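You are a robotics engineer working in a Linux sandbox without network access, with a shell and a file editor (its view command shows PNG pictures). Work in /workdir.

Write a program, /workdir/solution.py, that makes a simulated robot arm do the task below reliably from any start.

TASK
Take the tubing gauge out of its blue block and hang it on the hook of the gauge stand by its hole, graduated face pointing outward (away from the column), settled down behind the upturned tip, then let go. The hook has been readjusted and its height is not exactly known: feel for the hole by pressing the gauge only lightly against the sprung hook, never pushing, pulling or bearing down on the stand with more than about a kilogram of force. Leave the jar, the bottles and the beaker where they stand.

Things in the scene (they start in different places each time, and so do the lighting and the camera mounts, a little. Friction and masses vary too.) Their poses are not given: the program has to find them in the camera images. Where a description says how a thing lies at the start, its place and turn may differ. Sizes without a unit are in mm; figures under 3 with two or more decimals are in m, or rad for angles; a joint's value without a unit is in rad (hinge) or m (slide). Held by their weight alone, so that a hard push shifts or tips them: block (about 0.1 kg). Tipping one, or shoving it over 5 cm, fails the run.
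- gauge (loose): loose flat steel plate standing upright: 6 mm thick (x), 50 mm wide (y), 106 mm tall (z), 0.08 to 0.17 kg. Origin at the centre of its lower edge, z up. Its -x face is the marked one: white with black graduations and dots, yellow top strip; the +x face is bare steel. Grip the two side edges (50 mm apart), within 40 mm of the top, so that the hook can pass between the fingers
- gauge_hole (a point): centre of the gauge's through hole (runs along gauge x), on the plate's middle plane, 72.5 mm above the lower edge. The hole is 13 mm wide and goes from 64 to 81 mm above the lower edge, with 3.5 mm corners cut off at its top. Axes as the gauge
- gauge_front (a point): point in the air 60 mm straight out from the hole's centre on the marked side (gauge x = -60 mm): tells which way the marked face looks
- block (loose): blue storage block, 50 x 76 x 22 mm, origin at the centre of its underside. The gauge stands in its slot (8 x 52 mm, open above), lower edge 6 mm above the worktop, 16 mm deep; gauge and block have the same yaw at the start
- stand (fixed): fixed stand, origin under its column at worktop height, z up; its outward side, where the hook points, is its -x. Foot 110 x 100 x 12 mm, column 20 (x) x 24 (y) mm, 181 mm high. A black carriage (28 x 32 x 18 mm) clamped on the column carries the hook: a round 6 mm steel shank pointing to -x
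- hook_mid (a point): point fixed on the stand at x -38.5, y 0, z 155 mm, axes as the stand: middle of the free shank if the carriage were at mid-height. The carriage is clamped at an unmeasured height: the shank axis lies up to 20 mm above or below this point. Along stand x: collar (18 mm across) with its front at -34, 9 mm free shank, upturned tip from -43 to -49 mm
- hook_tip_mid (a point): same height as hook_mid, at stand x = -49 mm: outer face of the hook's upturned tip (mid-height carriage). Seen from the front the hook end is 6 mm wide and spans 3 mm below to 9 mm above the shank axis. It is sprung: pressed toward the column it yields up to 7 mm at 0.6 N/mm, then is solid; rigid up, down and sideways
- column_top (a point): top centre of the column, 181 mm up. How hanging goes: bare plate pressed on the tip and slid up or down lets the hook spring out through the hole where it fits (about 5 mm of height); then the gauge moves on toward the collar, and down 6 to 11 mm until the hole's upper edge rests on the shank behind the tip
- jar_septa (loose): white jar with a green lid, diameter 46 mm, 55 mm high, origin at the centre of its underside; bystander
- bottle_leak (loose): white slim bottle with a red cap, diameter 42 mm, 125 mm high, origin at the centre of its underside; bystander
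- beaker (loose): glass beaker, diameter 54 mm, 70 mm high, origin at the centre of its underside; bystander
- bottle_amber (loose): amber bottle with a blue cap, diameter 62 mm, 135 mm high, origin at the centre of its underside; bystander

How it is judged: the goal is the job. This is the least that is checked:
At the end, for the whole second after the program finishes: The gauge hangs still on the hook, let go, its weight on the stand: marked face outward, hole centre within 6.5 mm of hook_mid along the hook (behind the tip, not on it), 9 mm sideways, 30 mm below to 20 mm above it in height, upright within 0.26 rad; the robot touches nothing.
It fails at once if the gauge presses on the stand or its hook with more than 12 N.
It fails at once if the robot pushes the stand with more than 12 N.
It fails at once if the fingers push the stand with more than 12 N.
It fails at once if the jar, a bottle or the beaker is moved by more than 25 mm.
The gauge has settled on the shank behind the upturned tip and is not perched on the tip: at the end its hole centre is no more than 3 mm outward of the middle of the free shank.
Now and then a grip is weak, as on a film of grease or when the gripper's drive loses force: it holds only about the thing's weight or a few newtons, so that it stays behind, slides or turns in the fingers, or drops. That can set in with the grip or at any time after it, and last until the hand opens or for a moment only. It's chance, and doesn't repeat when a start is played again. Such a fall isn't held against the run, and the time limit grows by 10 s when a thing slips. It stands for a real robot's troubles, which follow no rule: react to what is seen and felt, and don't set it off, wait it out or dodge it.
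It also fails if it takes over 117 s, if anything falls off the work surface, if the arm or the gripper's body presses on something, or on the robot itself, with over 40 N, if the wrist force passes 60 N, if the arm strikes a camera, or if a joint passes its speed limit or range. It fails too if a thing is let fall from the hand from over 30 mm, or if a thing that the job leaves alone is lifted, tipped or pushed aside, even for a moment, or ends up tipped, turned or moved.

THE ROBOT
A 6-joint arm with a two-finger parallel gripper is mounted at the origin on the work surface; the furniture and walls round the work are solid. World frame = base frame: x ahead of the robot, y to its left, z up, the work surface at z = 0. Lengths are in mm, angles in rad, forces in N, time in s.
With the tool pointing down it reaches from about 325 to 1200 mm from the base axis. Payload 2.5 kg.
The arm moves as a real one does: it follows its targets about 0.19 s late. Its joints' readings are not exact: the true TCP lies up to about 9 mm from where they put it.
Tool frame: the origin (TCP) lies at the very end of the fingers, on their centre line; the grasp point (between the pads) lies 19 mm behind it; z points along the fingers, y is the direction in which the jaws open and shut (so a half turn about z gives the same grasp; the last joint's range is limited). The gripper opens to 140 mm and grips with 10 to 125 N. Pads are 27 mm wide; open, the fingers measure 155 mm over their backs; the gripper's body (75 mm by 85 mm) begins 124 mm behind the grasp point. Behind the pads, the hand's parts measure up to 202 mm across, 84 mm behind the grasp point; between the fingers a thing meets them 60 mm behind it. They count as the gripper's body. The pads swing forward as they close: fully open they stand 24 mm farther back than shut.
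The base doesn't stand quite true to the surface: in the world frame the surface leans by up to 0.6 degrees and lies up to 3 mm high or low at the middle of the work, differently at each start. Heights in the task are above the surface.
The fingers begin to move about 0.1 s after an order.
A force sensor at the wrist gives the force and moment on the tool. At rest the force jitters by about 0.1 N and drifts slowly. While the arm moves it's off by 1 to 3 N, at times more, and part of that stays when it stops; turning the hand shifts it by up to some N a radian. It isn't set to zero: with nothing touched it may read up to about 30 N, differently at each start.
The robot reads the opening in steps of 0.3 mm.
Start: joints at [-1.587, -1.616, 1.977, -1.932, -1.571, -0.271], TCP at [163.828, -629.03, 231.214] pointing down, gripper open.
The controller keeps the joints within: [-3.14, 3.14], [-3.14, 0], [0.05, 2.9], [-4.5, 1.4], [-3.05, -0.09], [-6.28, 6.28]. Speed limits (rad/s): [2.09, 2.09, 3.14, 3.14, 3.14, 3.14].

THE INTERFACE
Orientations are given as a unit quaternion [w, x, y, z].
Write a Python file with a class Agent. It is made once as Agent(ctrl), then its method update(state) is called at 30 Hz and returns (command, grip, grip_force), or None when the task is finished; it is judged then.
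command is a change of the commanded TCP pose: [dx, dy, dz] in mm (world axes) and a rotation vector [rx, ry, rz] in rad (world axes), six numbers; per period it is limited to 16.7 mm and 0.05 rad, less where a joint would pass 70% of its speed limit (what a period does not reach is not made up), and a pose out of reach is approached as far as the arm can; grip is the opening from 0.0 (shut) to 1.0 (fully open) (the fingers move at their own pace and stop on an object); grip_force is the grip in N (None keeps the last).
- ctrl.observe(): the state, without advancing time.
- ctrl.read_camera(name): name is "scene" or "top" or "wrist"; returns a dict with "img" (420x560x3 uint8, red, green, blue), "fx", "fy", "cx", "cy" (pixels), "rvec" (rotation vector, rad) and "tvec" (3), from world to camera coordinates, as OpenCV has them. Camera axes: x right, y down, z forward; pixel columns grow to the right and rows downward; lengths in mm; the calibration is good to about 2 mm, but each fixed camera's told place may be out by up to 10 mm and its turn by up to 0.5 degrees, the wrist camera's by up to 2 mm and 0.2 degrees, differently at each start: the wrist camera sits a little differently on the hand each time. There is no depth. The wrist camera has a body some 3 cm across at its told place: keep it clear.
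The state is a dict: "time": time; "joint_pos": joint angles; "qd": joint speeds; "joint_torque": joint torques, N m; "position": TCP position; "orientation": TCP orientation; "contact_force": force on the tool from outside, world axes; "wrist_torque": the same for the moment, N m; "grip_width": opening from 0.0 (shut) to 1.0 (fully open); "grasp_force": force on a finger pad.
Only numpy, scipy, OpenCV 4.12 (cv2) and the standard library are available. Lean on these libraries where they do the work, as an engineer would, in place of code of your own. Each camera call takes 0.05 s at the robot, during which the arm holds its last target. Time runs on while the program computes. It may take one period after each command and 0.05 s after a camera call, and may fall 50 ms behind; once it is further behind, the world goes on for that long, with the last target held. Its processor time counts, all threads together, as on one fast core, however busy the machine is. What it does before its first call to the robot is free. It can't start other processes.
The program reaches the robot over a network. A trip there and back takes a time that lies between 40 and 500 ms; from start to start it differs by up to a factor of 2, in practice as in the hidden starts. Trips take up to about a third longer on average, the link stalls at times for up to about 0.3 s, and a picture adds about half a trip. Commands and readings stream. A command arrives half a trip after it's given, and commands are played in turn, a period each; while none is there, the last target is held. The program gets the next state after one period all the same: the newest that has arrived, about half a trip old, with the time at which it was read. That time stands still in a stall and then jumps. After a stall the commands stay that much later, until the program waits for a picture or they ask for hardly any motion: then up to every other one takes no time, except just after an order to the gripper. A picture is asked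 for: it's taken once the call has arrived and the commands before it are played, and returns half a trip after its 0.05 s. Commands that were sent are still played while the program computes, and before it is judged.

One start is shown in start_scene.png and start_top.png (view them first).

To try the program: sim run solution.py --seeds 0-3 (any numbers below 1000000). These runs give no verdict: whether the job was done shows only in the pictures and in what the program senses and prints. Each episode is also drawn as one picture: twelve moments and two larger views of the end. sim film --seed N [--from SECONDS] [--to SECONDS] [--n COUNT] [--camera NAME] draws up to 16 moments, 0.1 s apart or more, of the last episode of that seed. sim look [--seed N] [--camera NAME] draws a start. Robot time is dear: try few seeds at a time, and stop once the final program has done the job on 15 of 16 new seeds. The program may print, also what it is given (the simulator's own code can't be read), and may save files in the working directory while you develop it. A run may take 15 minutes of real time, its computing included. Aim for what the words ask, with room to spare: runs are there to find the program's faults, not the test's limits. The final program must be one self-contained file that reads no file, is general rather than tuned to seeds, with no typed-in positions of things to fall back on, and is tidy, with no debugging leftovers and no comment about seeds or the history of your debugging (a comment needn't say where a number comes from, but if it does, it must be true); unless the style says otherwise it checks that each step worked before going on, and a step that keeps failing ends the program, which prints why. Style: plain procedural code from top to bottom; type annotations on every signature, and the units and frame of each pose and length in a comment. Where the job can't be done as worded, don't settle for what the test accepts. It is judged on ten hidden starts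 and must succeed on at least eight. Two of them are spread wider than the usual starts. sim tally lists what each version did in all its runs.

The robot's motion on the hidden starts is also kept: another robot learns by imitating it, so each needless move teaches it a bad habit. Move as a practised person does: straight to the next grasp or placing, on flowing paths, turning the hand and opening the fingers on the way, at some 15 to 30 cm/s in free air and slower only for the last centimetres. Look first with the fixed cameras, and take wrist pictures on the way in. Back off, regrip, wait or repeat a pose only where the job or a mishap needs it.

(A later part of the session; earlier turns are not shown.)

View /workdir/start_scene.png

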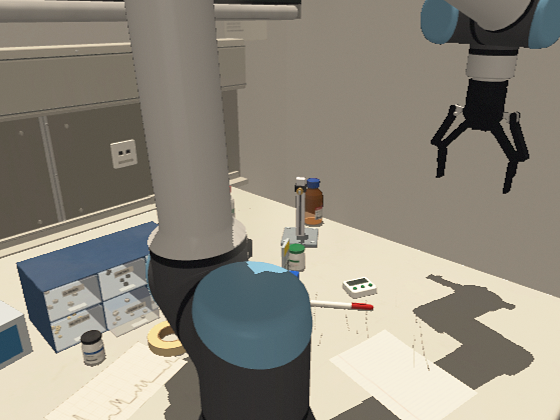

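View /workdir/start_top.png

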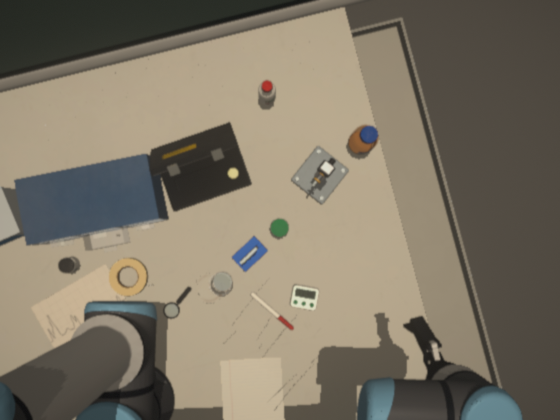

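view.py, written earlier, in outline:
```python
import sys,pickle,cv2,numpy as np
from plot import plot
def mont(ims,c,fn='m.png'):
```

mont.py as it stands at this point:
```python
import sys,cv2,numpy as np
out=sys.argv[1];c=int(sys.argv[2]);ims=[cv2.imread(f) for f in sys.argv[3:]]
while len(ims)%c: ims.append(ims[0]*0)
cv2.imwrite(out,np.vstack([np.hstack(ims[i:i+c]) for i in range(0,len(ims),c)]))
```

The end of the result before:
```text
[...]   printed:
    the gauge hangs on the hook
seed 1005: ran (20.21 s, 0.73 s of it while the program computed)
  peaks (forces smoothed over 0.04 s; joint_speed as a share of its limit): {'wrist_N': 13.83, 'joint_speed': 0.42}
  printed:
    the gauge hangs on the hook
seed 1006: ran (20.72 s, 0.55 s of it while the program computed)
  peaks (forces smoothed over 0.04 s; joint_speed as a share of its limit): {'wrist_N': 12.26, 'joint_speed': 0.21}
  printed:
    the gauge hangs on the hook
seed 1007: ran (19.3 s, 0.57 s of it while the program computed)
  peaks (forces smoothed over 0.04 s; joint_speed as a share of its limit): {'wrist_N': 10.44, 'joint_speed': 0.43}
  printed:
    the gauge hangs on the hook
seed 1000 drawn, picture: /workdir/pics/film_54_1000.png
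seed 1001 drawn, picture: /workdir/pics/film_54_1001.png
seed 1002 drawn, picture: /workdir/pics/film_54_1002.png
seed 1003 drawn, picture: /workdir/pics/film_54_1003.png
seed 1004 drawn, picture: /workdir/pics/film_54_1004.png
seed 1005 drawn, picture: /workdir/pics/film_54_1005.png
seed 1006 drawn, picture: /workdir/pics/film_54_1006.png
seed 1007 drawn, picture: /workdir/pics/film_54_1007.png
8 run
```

```bash
cd /workdir; sim run solution.py --seeds 1008-1015 | grep -v -e drawn -e printed:; python3 - <<'E'
import glob,cv2,numpy as np
from view import mont
ims=[];d=[]
for s in range(1000,1016):
    f=cv2.imread(sorted(glob.glob(f'pics/film_*_{s}.png'))[-1]);w=f[675:,:600]
    im=cv2.resize(w[130:290,240:400],None,fx=2.5,fy=2.5,interpolation=cv2.INTER_CUBIC);cv2.putText(im,str(s),(4,18),0,.6,(0,0,255),2);ims.append(im)
mont(ims,4)
E
sim tally | tail -8
```

View /workdir/m.png

```text
seed 1008: ran (24.09 s, 0.63 s of it while the program computed)
  peaks (forces smoothed over 0.04 s; joint_speed as a share of its limit): {'wrist_N': 10.87, 'joint_speed': 0.41}
    the gauge hangs on the hook
seed 1009: ran (19.99 s, 0.71 s of it while the program computed)
  peaks (forces smoothed over 0.04 s; joint_speed as a share of its limit): {'wrist_N': 10.84, 'joint_speed': 0.28}
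    the gauge hangs on the hook
seed 1010: ran (21.06 s, 0.6 s of it while the program computed)
  peaks (forces smoothed over 0.04 s; joint_speed as a share of its limit): {'wrist_N': 14.82, 'joint_speed': 0.38}
    the gauge hangs on the hook
seed 1011: ran (20.92 s, 0.66 s of it while the program computed)
  peaks (forces smoothed over 0.04 s; joint_speed as a share of its limit): {'wrist_N': 10.28, 'joint_speed': 0.42}
    the gauge hangs on the hook
seed 1012: ran (20.32 s, 0.79 s of it while the program computed)
  peaks (forces smoothed over 0.04 s; joint_speed as a share of its limit): {'wrist_N': 13.59, 'joint_speed': 0.48}
    the gauge hangs on the hook
seed 1013: ran (21.1 s, 0.64 s of it while the program computed)
  peaks (forces smoothed over 0.04 s; joint_speed as a share of its limit): {'wrist_N': 16.29, 'joint_speed': 0.4}
    the gauge hangs on the hook
seed 1014: ran (19.17 s, 0.65 s of it while the program computed)
  peaks (forces smoothed over 0.04 s; joint_speed as a share of its limit): {'wrist_N': 12.38, 'joint_speed': 0.4}
    the gauge hangs on the hook
seed 1015: ran (19.64 s, 0.64 s of it while the program computed)
  peaks (forces smoothed over 0.04 s; joint_speed as a share of its limit): {'wrist_N': 14.75, 'joint_speed': 0.31}
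    the gauge hangs on the hook
8 run
version 9, dev.py: 3 runs, on seeds 2-4; peak wrist force 61 N, highest fall 75 mm, largest shift of a thing to be left alone 0 mm
version 10, dev.py: 2 runs, on seeds 3-4; peak wrist force 16 N, highest fall 74 mm, largest shift of a thing to be left alone 39 mm
version 11, dev.py: 1 runs, on seeds 5; peak wrist force 10 N, highest fall 0 mm, largest shift of a thing to be left alone 0 mm
version 12, dev.py: 1 runs, on seeds 11; peak wrist force 11 N, highest fall 1 mm, largest shift of a thing to be left alone 0 mm
version 13, dev.py: 1 runs, on seeds 13; peak wrist force 10 N, highest fall 0 mm, largest shift of a thing to be left alone 0 mm
version 14, dev.py: 6 runs, on seeds 25,45,49,52,61,68; peak wrist force 14 N, highest fall 0 mm, largest shift of a thing to be left alone 0 mm
version 15, dev.py: 1 runs, on seeds 16; peak wrist force 15 N, highest fall 80 mm, largest shift of a thing to be left alone 16 mm
version 16, solution.py as it stands: 16 runs, on seeds 1000-1015; peak wrist force 16 N, highest fall 0 mm, largest shift of a thing to be left alone 0 mm
```

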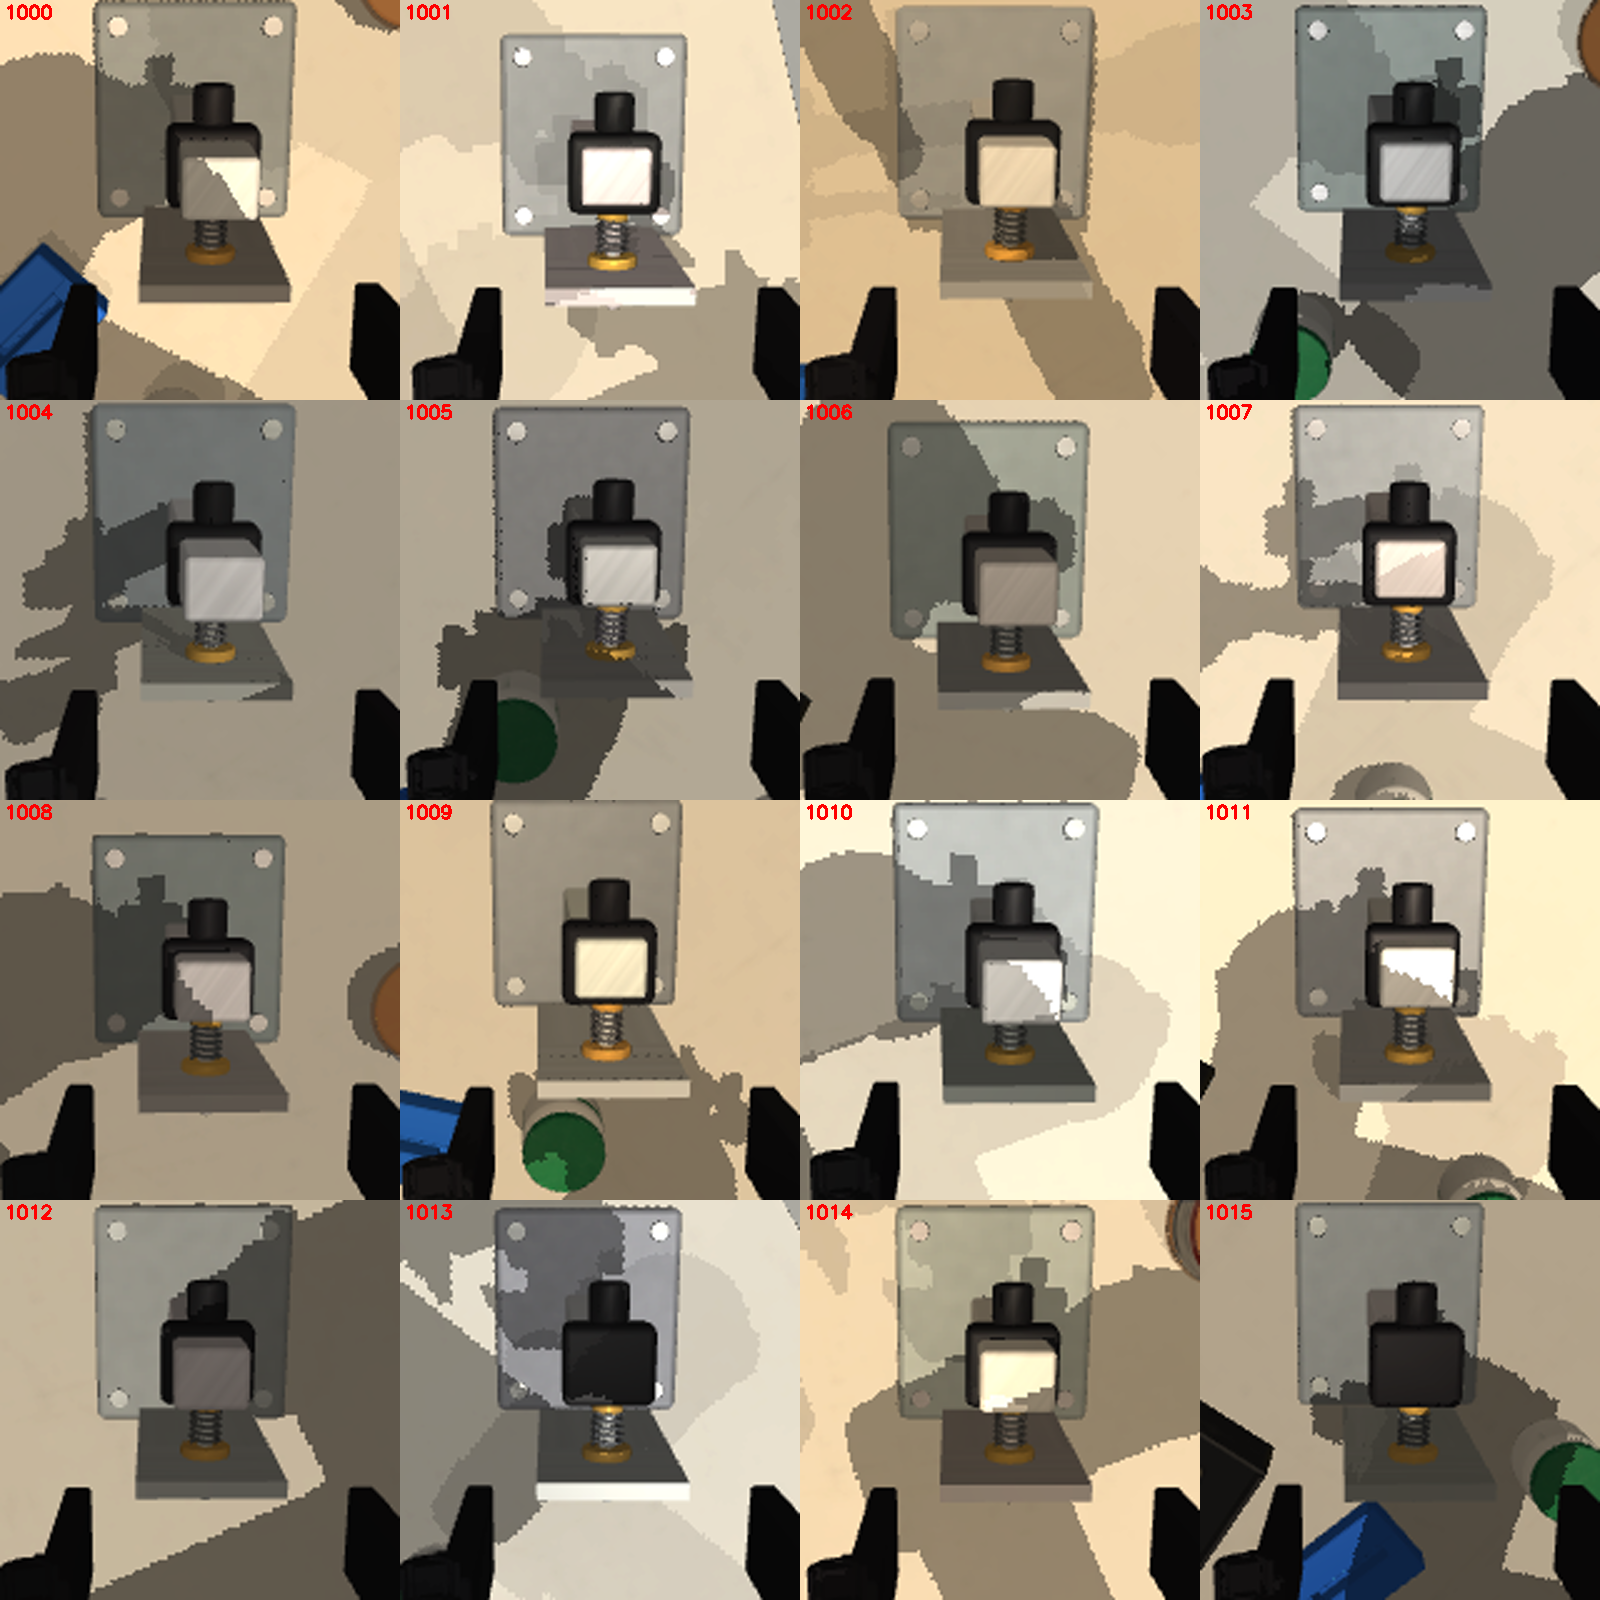

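```bash
cd /workdir; sim tally; sim film --seed 4 --from 8.6 --to 26 --n 12 --camera wrist; sim film --seed 16 --from 8.4 --to 27 --n 12 --camera wrist; sim film --seed 1008 --from 5 --to 23 --n 16 --camera wrist
```

```text
versions 1-4: 9 runs
version 5, dev.py: 6 runs, on seeds 8-13; peak wrist force 13 N, highest fall 0 mm, largest shift of a thing to be left alone 0 mm
version 6, dev.py: 10 runs, on seeds 9,12,14-21; peak wrist force 17 N, highest fall 0 mm, largest shift of a thing to be left alone 0 mm
version 7, dev.py: 3 runs, on seeds 2-4; peak wrist force 13 N, highest fall 75 mm, largest shift of a thing to be left alone 32 mm
version 8, dev.py: 3 runs, on seeds 2-4; peak wrist force 64 N, highest fall 65 mm, largest shift of a thing to be left alone 0 mm
version 9, dev.py: 3 runs, on seeds 2-4; peak wrist force 61 N, highest fall 75 mm, largest shift of a thing to be left alone 0 mm
version 10, dev.py: 2 runs, on seeds 3-4; peak wrist force 16 N, highest fall 74 mm, largest shift of a thing to be left alone 39 mm
version 11, dev.py: 1 runs, on seeds 5; peak wrist force 10 N, highest fall 0 mm, largest shift of a thing to be left alone 0 mm
version 12, dev.py: 1 runs, on seeds 11; peak wrist force 11 N, highest fall 1 mm, largest shift of a thing to be left alone 0 mm
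version 13, dev.py: 1 runs, on seeds 13; peak wrist force 10 N, highest fall 0 mm, largest shift of a thing to be left alone 0 mm
version 14, dev.py: 6 runs, on seeds 25,45,49,52,61,68; peak wrist force 14 N, highest fall 0 mm, largest shift of a thing to be left alone 0 mm
version 15, dev.py: 1 runs, on seeds 16; peak wrist force 15 N, highest fall 80 mm, largest shift of a thing to be left alone 16 mm
version 16, solution.py as it stands: 16 runs, on seeds 1000-1015; peak wrist force 16 N, highest fall 0 mm, largest shift of a thing to be left alone 0 mm
picture: /workdir/pics/part_2_4.png
picture: /workdir/pics/part_3_16.png
picture: /workdir/pics/part_4_1008.png
```

View /workdir/pics/part_2_4.png

View /workdir/pics/part_3_16.png

View /workdir/pics/part_4_1008.png

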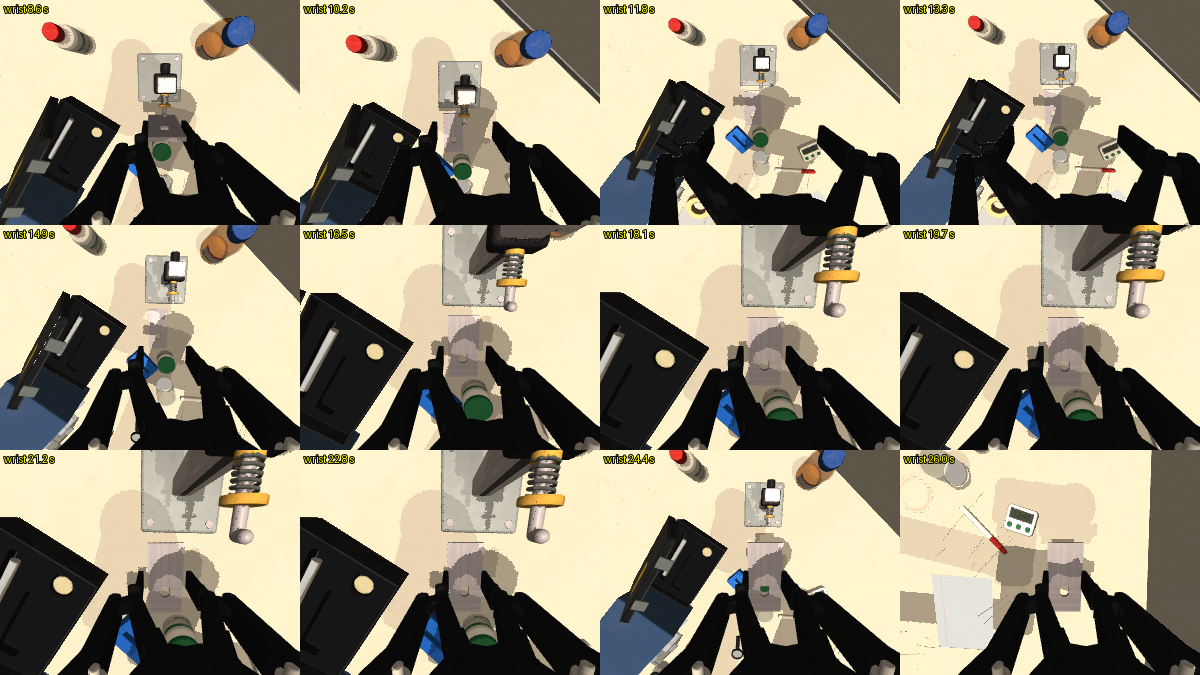

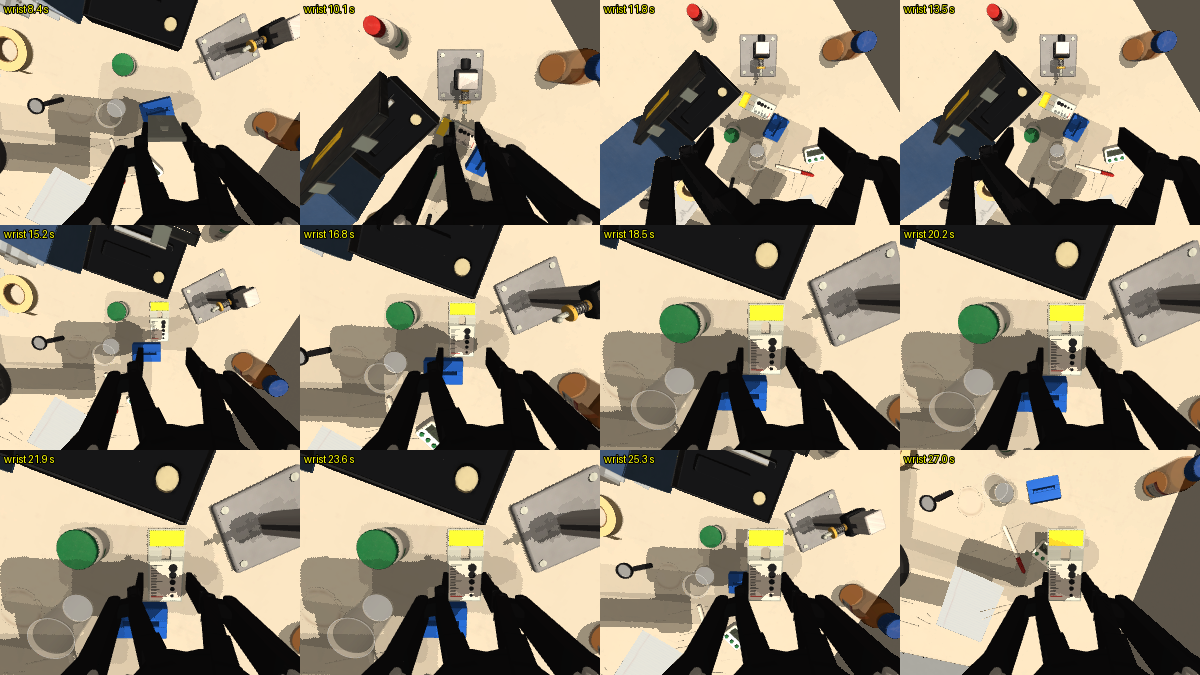

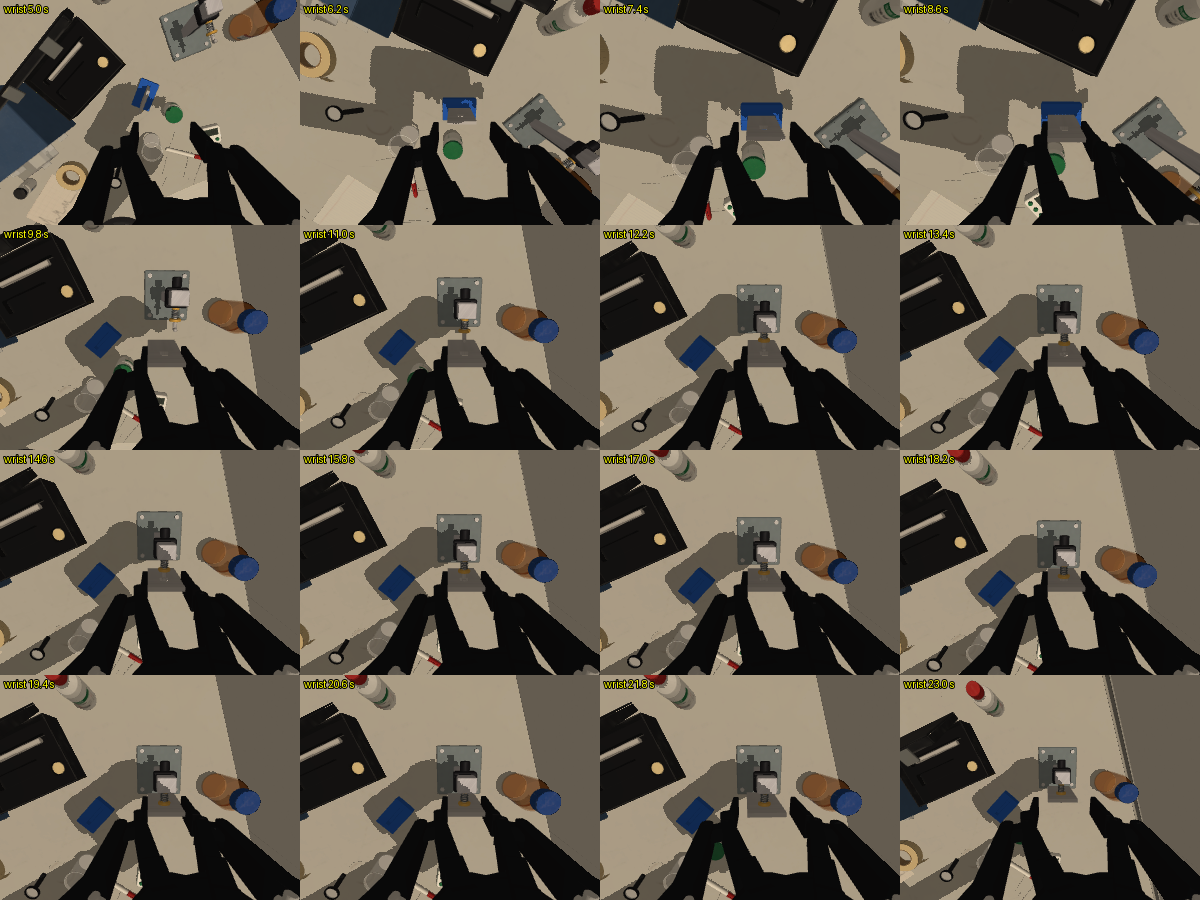

